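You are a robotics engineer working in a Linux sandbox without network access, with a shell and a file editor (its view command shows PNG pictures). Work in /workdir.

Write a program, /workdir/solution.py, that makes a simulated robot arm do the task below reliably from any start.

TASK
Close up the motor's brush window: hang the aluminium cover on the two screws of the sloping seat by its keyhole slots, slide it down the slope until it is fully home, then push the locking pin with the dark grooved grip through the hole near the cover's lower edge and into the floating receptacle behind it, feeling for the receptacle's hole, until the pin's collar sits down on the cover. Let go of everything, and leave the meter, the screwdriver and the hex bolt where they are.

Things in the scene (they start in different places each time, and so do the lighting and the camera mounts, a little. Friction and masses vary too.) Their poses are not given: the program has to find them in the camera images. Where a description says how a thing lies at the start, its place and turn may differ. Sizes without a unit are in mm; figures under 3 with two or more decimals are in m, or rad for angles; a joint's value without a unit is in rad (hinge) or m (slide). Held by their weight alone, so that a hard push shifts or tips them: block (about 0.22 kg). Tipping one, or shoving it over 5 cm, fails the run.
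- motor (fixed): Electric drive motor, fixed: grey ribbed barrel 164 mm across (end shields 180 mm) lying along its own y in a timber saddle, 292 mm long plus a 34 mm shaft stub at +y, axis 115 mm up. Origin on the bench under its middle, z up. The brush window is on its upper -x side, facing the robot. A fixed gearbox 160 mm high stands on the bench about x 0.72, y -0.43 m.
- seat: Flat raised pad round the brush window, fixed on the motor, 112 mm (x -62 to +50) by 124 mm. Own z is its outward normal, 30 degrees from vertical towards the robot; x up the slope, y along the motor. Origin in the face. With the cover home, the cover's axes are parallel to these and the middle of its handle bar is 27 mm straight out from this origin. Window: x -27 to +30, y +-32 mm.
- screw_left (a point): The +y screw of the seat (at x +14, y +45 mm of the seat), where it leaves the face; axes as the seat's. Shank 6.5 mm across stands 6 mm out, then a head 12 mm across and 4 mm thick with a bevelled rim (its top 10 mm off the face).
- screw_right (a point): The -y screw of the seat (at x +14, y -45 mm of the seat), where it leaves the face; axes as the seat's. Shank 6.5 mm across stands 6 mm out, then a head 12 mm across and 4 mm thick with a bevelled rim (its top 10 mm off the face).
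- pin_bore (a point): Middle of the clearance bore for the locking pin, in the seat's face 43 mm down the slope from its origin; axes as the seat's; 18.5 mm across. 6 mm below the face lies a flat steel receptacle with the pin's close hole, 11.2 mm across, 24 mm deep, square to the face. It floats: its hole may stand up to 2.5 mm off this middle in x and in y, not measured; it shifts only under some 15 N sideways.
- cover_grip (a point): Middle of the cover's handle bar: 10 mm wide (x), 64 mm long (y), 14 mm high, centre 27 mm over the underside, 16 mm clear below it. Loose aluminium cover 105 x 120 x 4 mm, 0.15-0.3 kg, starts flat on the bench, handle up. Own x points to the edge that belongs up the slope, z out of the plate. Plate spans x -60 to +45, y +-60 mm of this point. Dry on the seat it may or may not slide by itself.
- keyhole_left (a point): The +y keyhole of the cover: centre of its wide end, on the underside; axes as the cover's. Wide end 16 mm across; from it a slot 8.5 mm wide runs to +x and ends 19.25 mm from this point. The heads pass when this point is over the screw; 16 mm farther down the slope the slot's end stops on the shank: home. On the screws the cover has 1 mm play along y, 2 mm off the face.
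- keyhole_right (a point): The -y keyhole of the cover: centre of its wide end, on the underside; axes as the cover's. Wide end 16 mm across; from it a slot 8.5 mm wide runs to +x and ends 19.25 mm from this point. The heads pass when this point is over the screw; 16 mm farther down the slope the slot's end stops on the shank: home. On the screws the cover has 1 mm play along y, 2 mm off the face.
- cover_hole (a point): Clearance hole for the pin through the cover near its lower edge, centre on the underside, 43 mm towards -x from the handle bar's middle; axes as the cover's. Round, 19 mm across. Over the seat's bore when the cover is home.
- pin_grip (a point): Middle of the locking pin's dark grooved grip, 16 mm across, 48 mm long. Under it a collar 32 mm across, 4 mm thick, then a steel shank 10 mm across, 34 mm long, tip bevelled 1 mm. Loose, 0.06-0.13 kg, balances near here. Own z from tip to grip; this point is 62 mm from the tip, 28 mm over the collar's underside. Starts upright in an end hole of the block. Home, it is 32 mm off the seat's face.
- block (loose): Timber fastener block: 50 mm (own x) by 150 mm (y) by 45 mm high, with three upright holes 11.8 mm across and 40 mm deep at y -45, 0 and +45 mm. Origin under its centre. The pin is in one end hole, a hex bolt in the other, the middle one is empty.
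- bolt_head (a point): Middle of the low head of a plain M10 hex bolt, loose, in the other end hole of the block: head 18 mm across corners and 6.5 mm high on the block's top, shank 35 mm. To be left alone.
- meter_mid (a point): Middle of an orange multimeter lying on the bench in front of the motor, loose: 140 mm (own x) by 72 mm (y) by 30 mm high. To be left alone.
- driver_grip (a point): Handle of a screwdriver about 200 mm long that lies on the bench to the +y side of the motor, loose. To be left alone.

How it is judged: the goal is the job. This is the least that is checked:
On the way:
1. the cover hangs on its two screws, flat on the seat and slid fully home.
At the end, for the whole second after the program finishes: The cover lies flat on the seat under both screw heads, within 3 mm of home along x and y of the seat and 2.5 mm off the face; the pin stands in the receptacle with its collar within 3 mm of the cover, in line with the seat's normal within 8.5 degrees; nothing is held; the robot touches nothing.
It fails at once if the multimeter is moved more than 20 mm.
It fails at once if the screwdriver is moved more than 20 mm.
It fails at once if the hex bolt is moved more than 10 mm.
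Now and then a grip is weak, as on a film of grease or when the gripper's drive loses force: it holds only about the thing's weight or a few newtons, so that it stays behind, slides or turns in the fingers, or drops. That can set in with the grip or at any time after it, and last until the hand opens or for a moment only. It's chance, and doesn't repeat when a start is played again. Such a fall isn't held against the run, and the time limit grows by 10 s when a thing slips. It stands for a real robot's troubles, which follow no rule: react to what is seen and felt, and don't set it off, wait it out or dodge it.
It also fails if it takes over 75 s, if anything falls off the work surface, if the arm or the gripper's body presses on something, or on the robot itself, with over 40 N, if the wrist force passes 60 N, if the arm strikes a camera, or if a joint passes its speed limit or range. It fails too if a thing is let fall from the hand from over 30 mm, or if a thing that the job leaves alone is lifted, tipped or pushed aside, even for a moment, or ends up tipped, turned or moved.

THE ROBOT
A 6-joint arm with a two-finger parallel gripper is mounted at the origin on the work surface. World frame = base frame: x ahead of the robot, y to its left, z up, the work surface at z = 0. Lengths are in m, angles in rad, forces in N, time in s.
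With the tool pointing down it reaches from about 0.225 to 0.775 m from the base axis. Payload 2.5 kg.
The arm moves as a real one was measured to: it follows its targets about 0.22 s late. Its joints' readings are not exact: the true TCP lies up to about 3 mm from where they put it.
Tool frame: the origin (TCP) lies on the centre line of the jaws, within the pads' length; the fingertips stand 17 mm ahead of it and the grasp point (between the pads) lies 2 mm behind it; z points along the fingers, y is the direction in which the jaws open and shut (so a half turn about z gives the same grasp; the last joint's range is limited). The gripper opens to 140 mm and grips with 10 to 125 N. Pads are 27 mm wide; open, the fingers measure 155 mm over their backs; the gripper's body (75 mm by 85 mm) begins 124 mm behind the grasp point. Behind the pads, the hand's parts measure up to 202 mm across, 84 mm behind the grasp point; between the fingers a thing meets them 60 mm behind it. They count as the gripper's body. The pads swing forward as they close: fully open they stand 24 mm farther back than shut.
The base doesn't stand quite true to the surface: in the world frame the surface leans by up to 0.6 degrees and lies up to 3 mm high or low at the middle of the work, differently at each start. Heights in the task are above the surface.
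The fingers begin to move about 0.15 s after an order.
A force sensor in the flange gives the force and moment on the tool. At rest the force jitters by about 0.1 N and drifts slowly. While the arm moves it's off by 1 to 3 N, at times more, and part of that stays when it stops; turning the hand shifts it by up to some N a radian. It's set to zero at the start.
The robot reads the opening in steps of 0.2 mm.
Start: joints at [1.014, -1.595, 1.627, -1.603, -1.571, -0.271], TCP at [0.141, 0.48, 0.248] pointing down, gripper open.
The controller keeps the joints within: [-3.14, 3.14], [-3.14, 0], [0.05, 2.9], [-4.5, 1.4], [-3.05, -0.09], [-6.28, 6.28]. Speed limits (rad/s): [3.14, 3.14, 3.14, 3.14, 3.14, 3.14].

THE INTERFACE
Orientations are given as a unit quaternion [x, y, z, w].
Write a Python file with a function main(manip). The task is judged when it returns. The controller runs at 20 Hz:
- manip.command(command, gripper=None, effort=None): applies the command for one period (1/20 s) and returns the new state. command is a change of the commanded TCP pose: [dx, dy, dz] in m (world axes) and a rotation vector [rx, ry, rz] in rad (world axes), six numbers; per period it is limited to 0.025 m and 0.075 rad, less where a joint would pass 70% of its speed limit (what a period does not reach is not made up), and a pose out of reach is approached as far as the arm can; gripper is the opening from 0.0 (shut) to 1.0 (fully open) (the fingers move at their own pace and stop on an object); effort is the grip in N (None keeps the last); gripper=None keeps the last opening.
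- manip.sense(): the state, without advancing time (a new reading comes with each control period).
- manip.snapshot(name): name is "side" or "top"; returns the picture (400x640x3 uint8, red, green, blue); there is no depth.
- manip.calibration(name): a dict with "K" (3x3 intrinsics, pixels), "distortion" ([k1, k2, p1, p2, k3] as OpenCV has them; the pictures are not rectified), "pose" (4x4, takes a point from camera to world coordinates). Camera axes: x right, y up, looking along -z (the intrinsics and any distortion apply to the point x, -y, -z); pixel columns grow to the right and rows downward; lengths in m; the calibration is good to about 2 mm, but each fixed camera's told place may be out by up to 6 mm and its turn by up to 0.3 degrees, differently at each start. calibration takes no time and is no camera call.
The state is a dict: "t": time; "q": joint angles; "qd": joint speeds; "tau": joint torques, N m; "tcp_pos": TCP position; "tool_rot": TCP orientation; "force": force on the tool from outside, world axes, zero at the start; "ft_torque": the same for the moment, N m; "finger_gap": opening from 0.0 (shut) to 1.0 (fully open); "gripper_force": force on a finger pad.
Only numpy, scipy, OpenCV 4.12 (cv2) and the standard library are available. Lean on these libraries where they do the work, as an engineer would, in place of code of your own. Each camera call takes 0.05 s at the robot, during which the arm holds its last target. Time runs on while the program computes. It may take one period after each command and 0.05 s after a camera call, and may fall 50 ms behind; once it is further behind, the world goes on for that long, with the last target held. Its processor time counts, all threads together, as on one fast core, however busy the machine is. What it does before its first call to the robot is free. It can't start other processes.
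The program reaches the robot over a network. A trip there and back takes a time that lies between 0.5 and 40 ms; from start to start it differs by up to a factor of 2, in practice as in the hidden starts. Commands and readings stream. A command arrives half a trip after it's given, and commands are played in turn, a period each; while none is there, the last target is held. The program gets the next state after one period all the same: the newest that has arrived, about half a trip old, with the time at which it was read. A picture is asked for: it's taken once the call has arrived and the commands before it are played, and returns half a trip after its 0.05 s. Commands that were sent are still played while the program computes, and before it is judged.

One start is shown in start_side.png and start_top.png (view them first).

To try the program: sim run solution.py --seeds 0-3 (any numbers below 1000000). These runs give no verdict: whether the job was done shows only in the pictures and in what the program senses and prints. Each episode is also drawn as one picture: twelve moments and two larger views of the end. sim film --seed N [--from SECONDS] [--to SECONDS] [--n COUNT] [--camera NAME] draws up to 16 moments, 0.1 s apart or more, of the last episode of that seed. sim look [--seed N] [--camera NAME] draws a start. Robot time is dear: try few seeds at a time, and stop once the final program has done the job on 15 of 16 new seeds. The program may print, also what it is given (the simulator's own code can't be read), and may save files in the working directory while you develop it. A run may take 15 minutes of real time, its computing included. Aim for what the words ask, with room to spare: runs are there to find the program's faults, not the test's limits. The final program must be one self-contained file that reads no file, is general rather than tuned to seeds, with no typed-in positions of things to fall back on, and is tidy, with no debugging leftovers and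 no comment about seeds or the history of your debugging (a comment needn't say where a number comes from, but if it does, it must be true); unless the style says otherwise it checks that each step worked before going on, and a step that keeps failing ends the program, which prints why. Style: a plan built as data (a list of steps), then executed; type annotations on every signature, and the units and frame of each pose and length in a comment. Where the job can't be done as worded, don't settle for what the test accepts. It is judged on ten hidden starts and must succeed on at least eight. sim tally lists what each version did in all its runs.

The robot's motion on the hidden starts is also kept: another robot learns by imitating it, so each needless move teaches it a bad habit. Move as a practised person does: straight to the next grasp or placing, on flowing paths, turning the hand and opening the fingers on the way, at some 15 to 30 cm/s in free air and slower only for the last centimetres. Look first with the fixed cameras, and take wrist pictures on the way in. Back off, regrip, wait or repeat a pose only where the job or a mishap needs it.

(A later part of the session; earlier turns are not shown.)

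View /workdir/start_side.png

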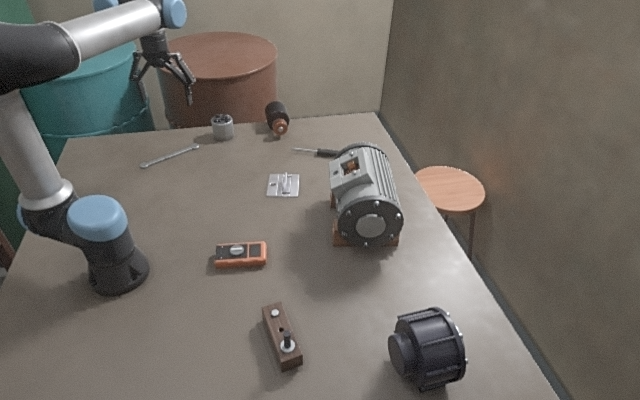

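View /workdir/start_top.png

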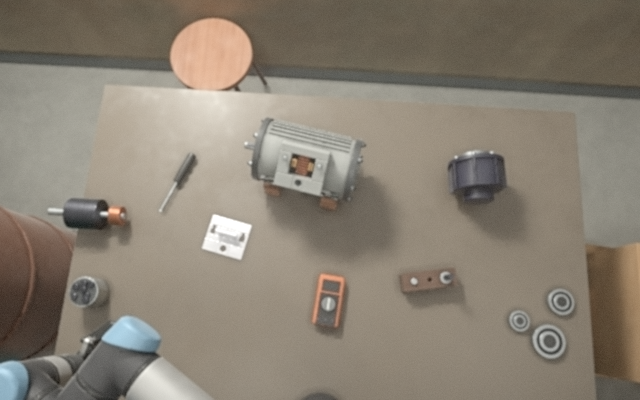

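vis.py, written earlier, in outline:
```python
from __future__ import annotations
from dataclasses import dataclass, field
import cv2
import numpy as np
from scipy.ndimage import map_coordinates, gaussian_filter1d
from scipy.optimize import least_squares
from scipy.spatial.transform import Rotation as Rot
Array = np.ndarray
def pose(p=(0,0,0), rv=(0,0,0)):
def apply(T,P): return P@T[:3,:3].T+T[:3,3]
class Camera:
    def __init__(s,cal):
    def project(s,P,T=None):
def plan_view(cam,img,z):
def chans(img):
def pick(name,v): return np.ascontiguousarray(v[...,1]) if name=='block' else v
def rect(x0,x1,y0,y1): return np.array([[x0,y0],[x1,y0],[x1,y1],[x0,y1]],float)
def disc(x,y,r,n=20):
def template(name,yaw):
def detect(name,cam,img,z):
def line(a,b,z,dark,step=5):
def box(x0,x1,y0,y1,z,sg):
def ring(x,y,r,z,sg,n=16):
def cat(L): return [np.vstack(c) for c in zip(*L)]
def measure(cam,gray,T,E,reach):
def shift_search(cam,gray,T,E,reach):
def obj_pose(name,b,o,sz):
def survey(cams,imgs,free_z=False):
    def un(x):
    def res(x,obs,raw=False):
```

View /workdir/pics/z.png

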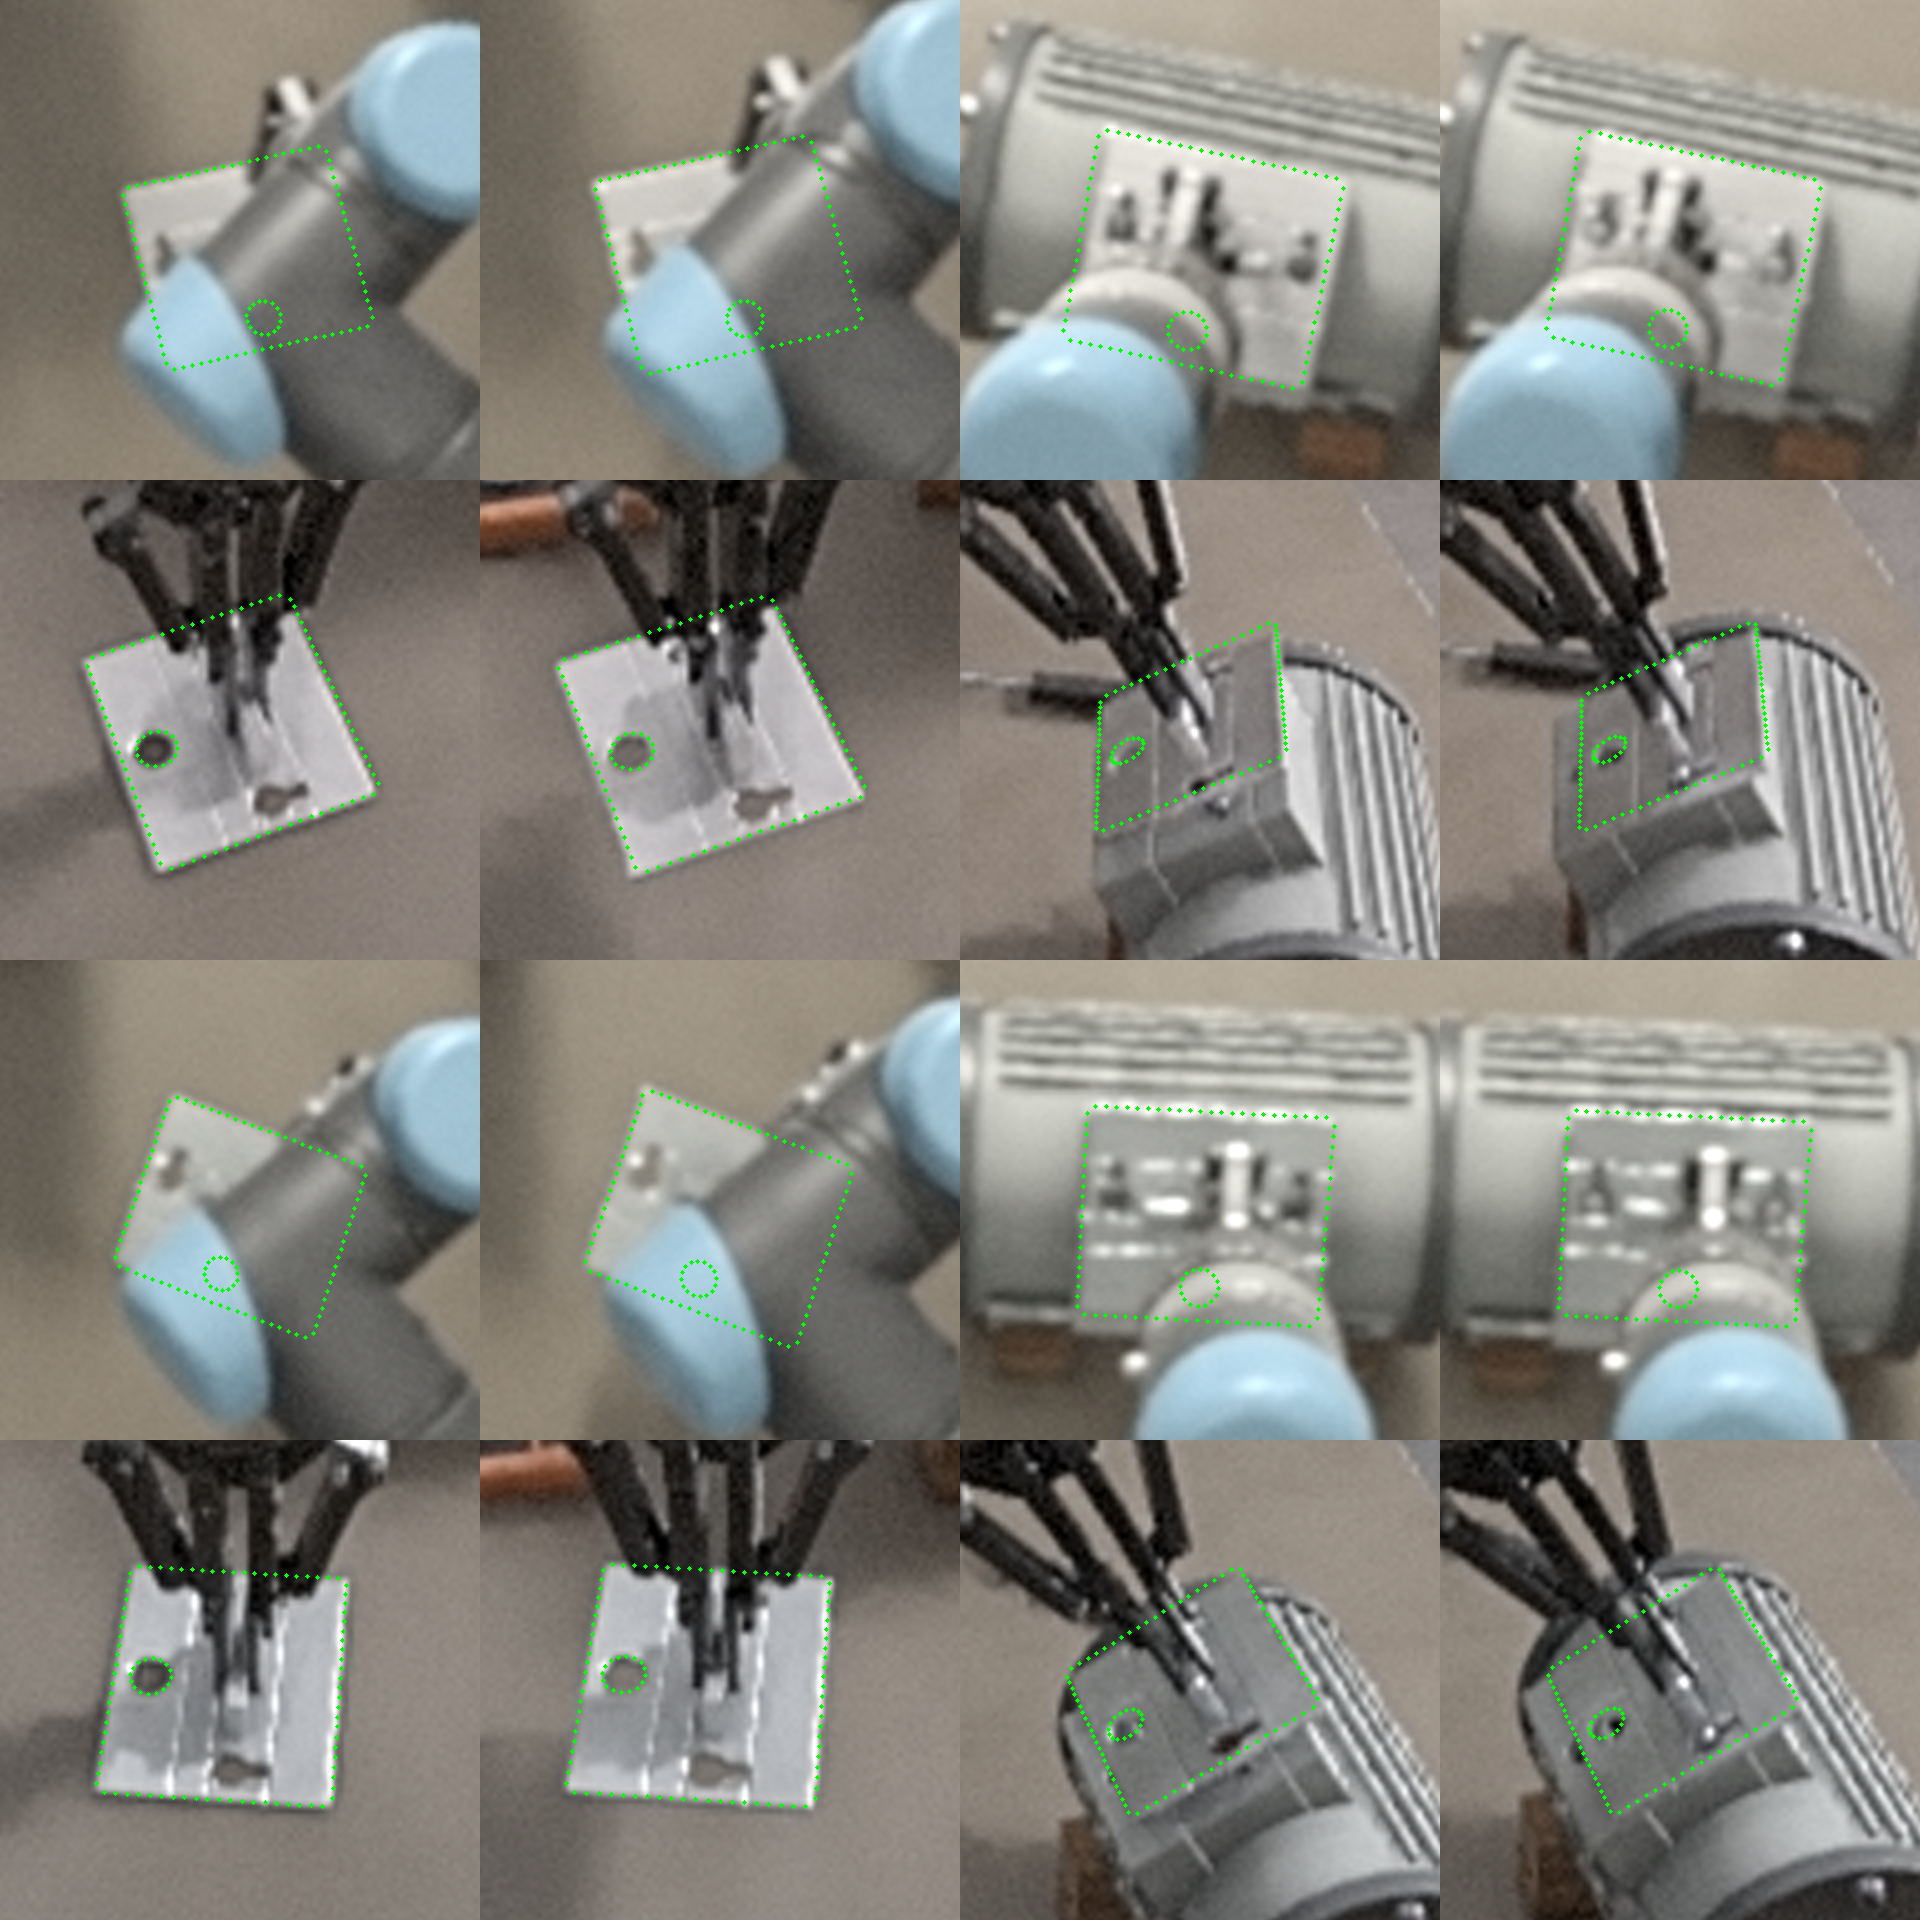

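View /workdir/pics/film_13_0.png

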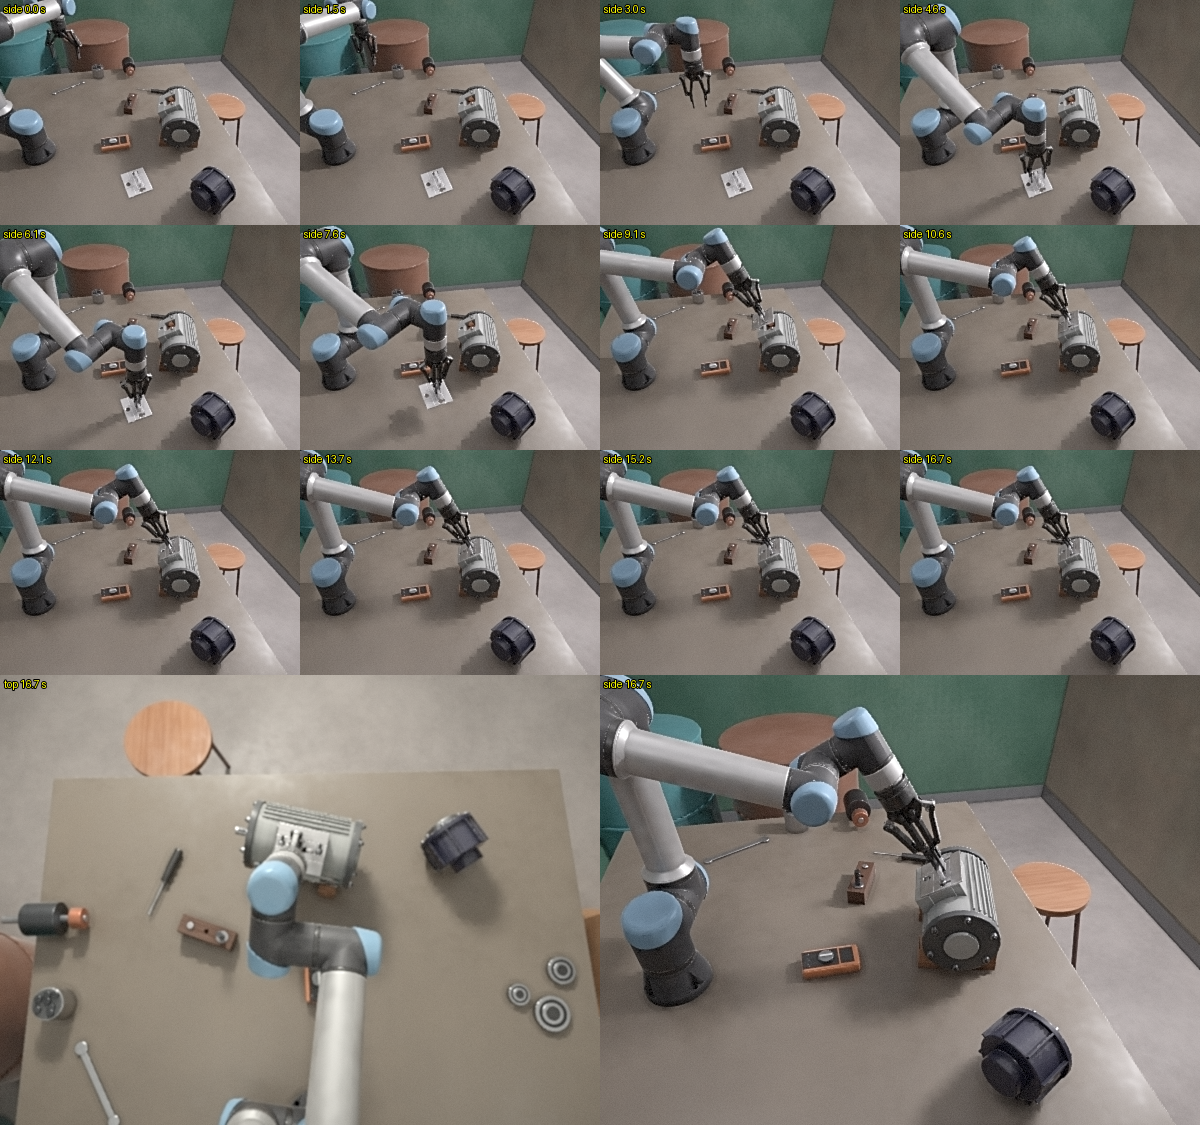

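```bash
cd /workdir; cat > t2.py <<'E'
from vis import *
import pickle,time
np.set_printoptions(precision=1,suppress=True,linewidth=200)
rows=[]
for i in range(12):
    d=pickle.load(open(f'data/s{i}.pkl','rb')); cams=[Camera(d[n+'_cal']) for n in('top','side')]; imgs=[np.mean(d[n][:2],0).astype(np.float32) for n in('top','side')]
    x,O,obs,r,det=survey(cams,imgs,False)
    print(i,x[:16]*1e3,np.array([np.median(abs(q))*10 for q in r]),[len(q) for q in r], np.degrees(x[-1]))
    rows.append(np.hstack([draw(cams[ci],imgs[ci],O['seat'],'seat',obs[ci*3+2][4],s=6,r=30) for ci in(0,1)]))
cv2.imwrite('pics/z.png',np.vstack([np.hstack(rows[k:k+3]) for k in (0,3,6,9)])[...,::-1])
E
python3 t2.py
```

View /workdir/pics/z.png

```text
0 [ 3.1 -2.6 -0.9  0.2  2.2  0.6 -2.9 -2.4  1.4  1.7 -1.4 -1.2 -1.1  0.7 -0.5  0. ] [1.7 2.2 1.5 2.5 2.5 1.6] [102, 45, 46, 102, 41, 45] 12.654313474582196
1 [ 2.8  2.   3.1 -1.7  0.9 -0.7  0.8  0.6  4.3 -0.6  1.3  0.1  3.   0.8 -2.4 -0. ] [3.  2.7 1.4 0.7 3.6 5. ] [102, 43, 46, 102, 36, 44] -14.144986576045131
2 [ 0.6  0.7  0.9 -0.2  0.3 -1.6  0.4  1.5  2.1 -0.6  0.8  1.7  1.6  0.9 -4.6  0. ] [1.4 2.3 2.1 1.4 2.9 4.9] [102, 42, 56, 102, 41, 44] -12.29365710208198
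3 [ 0.3 -1.5 -4.7 -0.4  0.5 -2.2 -0.4  2.   2.1 -1.3  1.8  0.9 -0.9  6.8 -4.3 -0. ] [1.  1.6 1.  2.2 1.3 1.7] [102, 42, 56, 102, 43, 46] -6.428837528223939
4 [-1.9  0.1  1.2  0.3  0.6  0.   0.4 -0.4 -2.7  1.9 -1.3  1.4 -0.4 -3.4 -7.4  0. ] [0.8 1.9 1.4 1.1 2.1 2.5] [102, 41, 53, 102, 41, 46] 2.15038567170345
5 [ 1.8 -0.8  0.2  0.4  0.2 -2.4 -1.2  1.9  3.7 -0.6  1.2  1.7  1.7 -3.5 -0.8 -0. ] [1.7 2.1 1.8 0.9 4.1 2. ] [102, 42, 55, 102, 38, 36] -12.29953148389362
6 [-2.3 -0.6  3.7 -0.   0.2  2.6 -0.9  2.9 -0.9 -0.7 -2.7 -1.6  2.3  0.9 -2.4 -0. ] [2.  2.2 1.3 1.4 1.5 2.1] [102, 43, 56, 100, 43, 46] -3.4987399215865764
7 [-0.2  0.9 -0.8 -1.3  0.6  0.5  1.2  2.6  2.3 -0.8 -0.5  0.2  1.3 -0.1 -9.6  0. ] [2.5 1.9 2.9 0.6 3.1 3.1] [102, 41, 55, 102, 34, 45] -8.037044187755969
8 [ 0.4  0.1  4.1 -0.9  2.  -1.4 -0.8  0.   0.6  2.   0.5  0.4  2.  -0.  -2.6  0. ] [3.2 2.  1.5 1.2 1.8 2.2] [102, 44, 45, 98, 43, 56] 8.3534385192731
9 [-1.   2.4  0.6 -1.9  0.7 -2.3  2.3  1.  -0.1  1.5  3.4  0.4  0.8 -0.4  4.7  0. ] [1.5 1.9 1.4 3.7 2.1 2.4] [102, 42, 46, 96, 42, 58] 7.890264799765105
10 [-0.8 -0.3 -0.9 -0.7 -0.8 -1.1 -0.   3.8  2.2 -2.   1.4  0.1  1.5  1.  -0.7  0. ] [3.4 2.2 2.2 0.8 3.8 2.2] [102, 44, 56, 102, 37, 44] -10.371715626540533
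11 [ 0.3 -3.2 -0.1  0.2  0.9 -0.9 -3.1  2.6  1.7  0.  -0.9  0.2  1.  -1.4 -5.7  0. ] [2.  2.4 2.  2.5 1.6 2.6] [102, 42, 55, 81, 43, 43] -13.148973379629231
```

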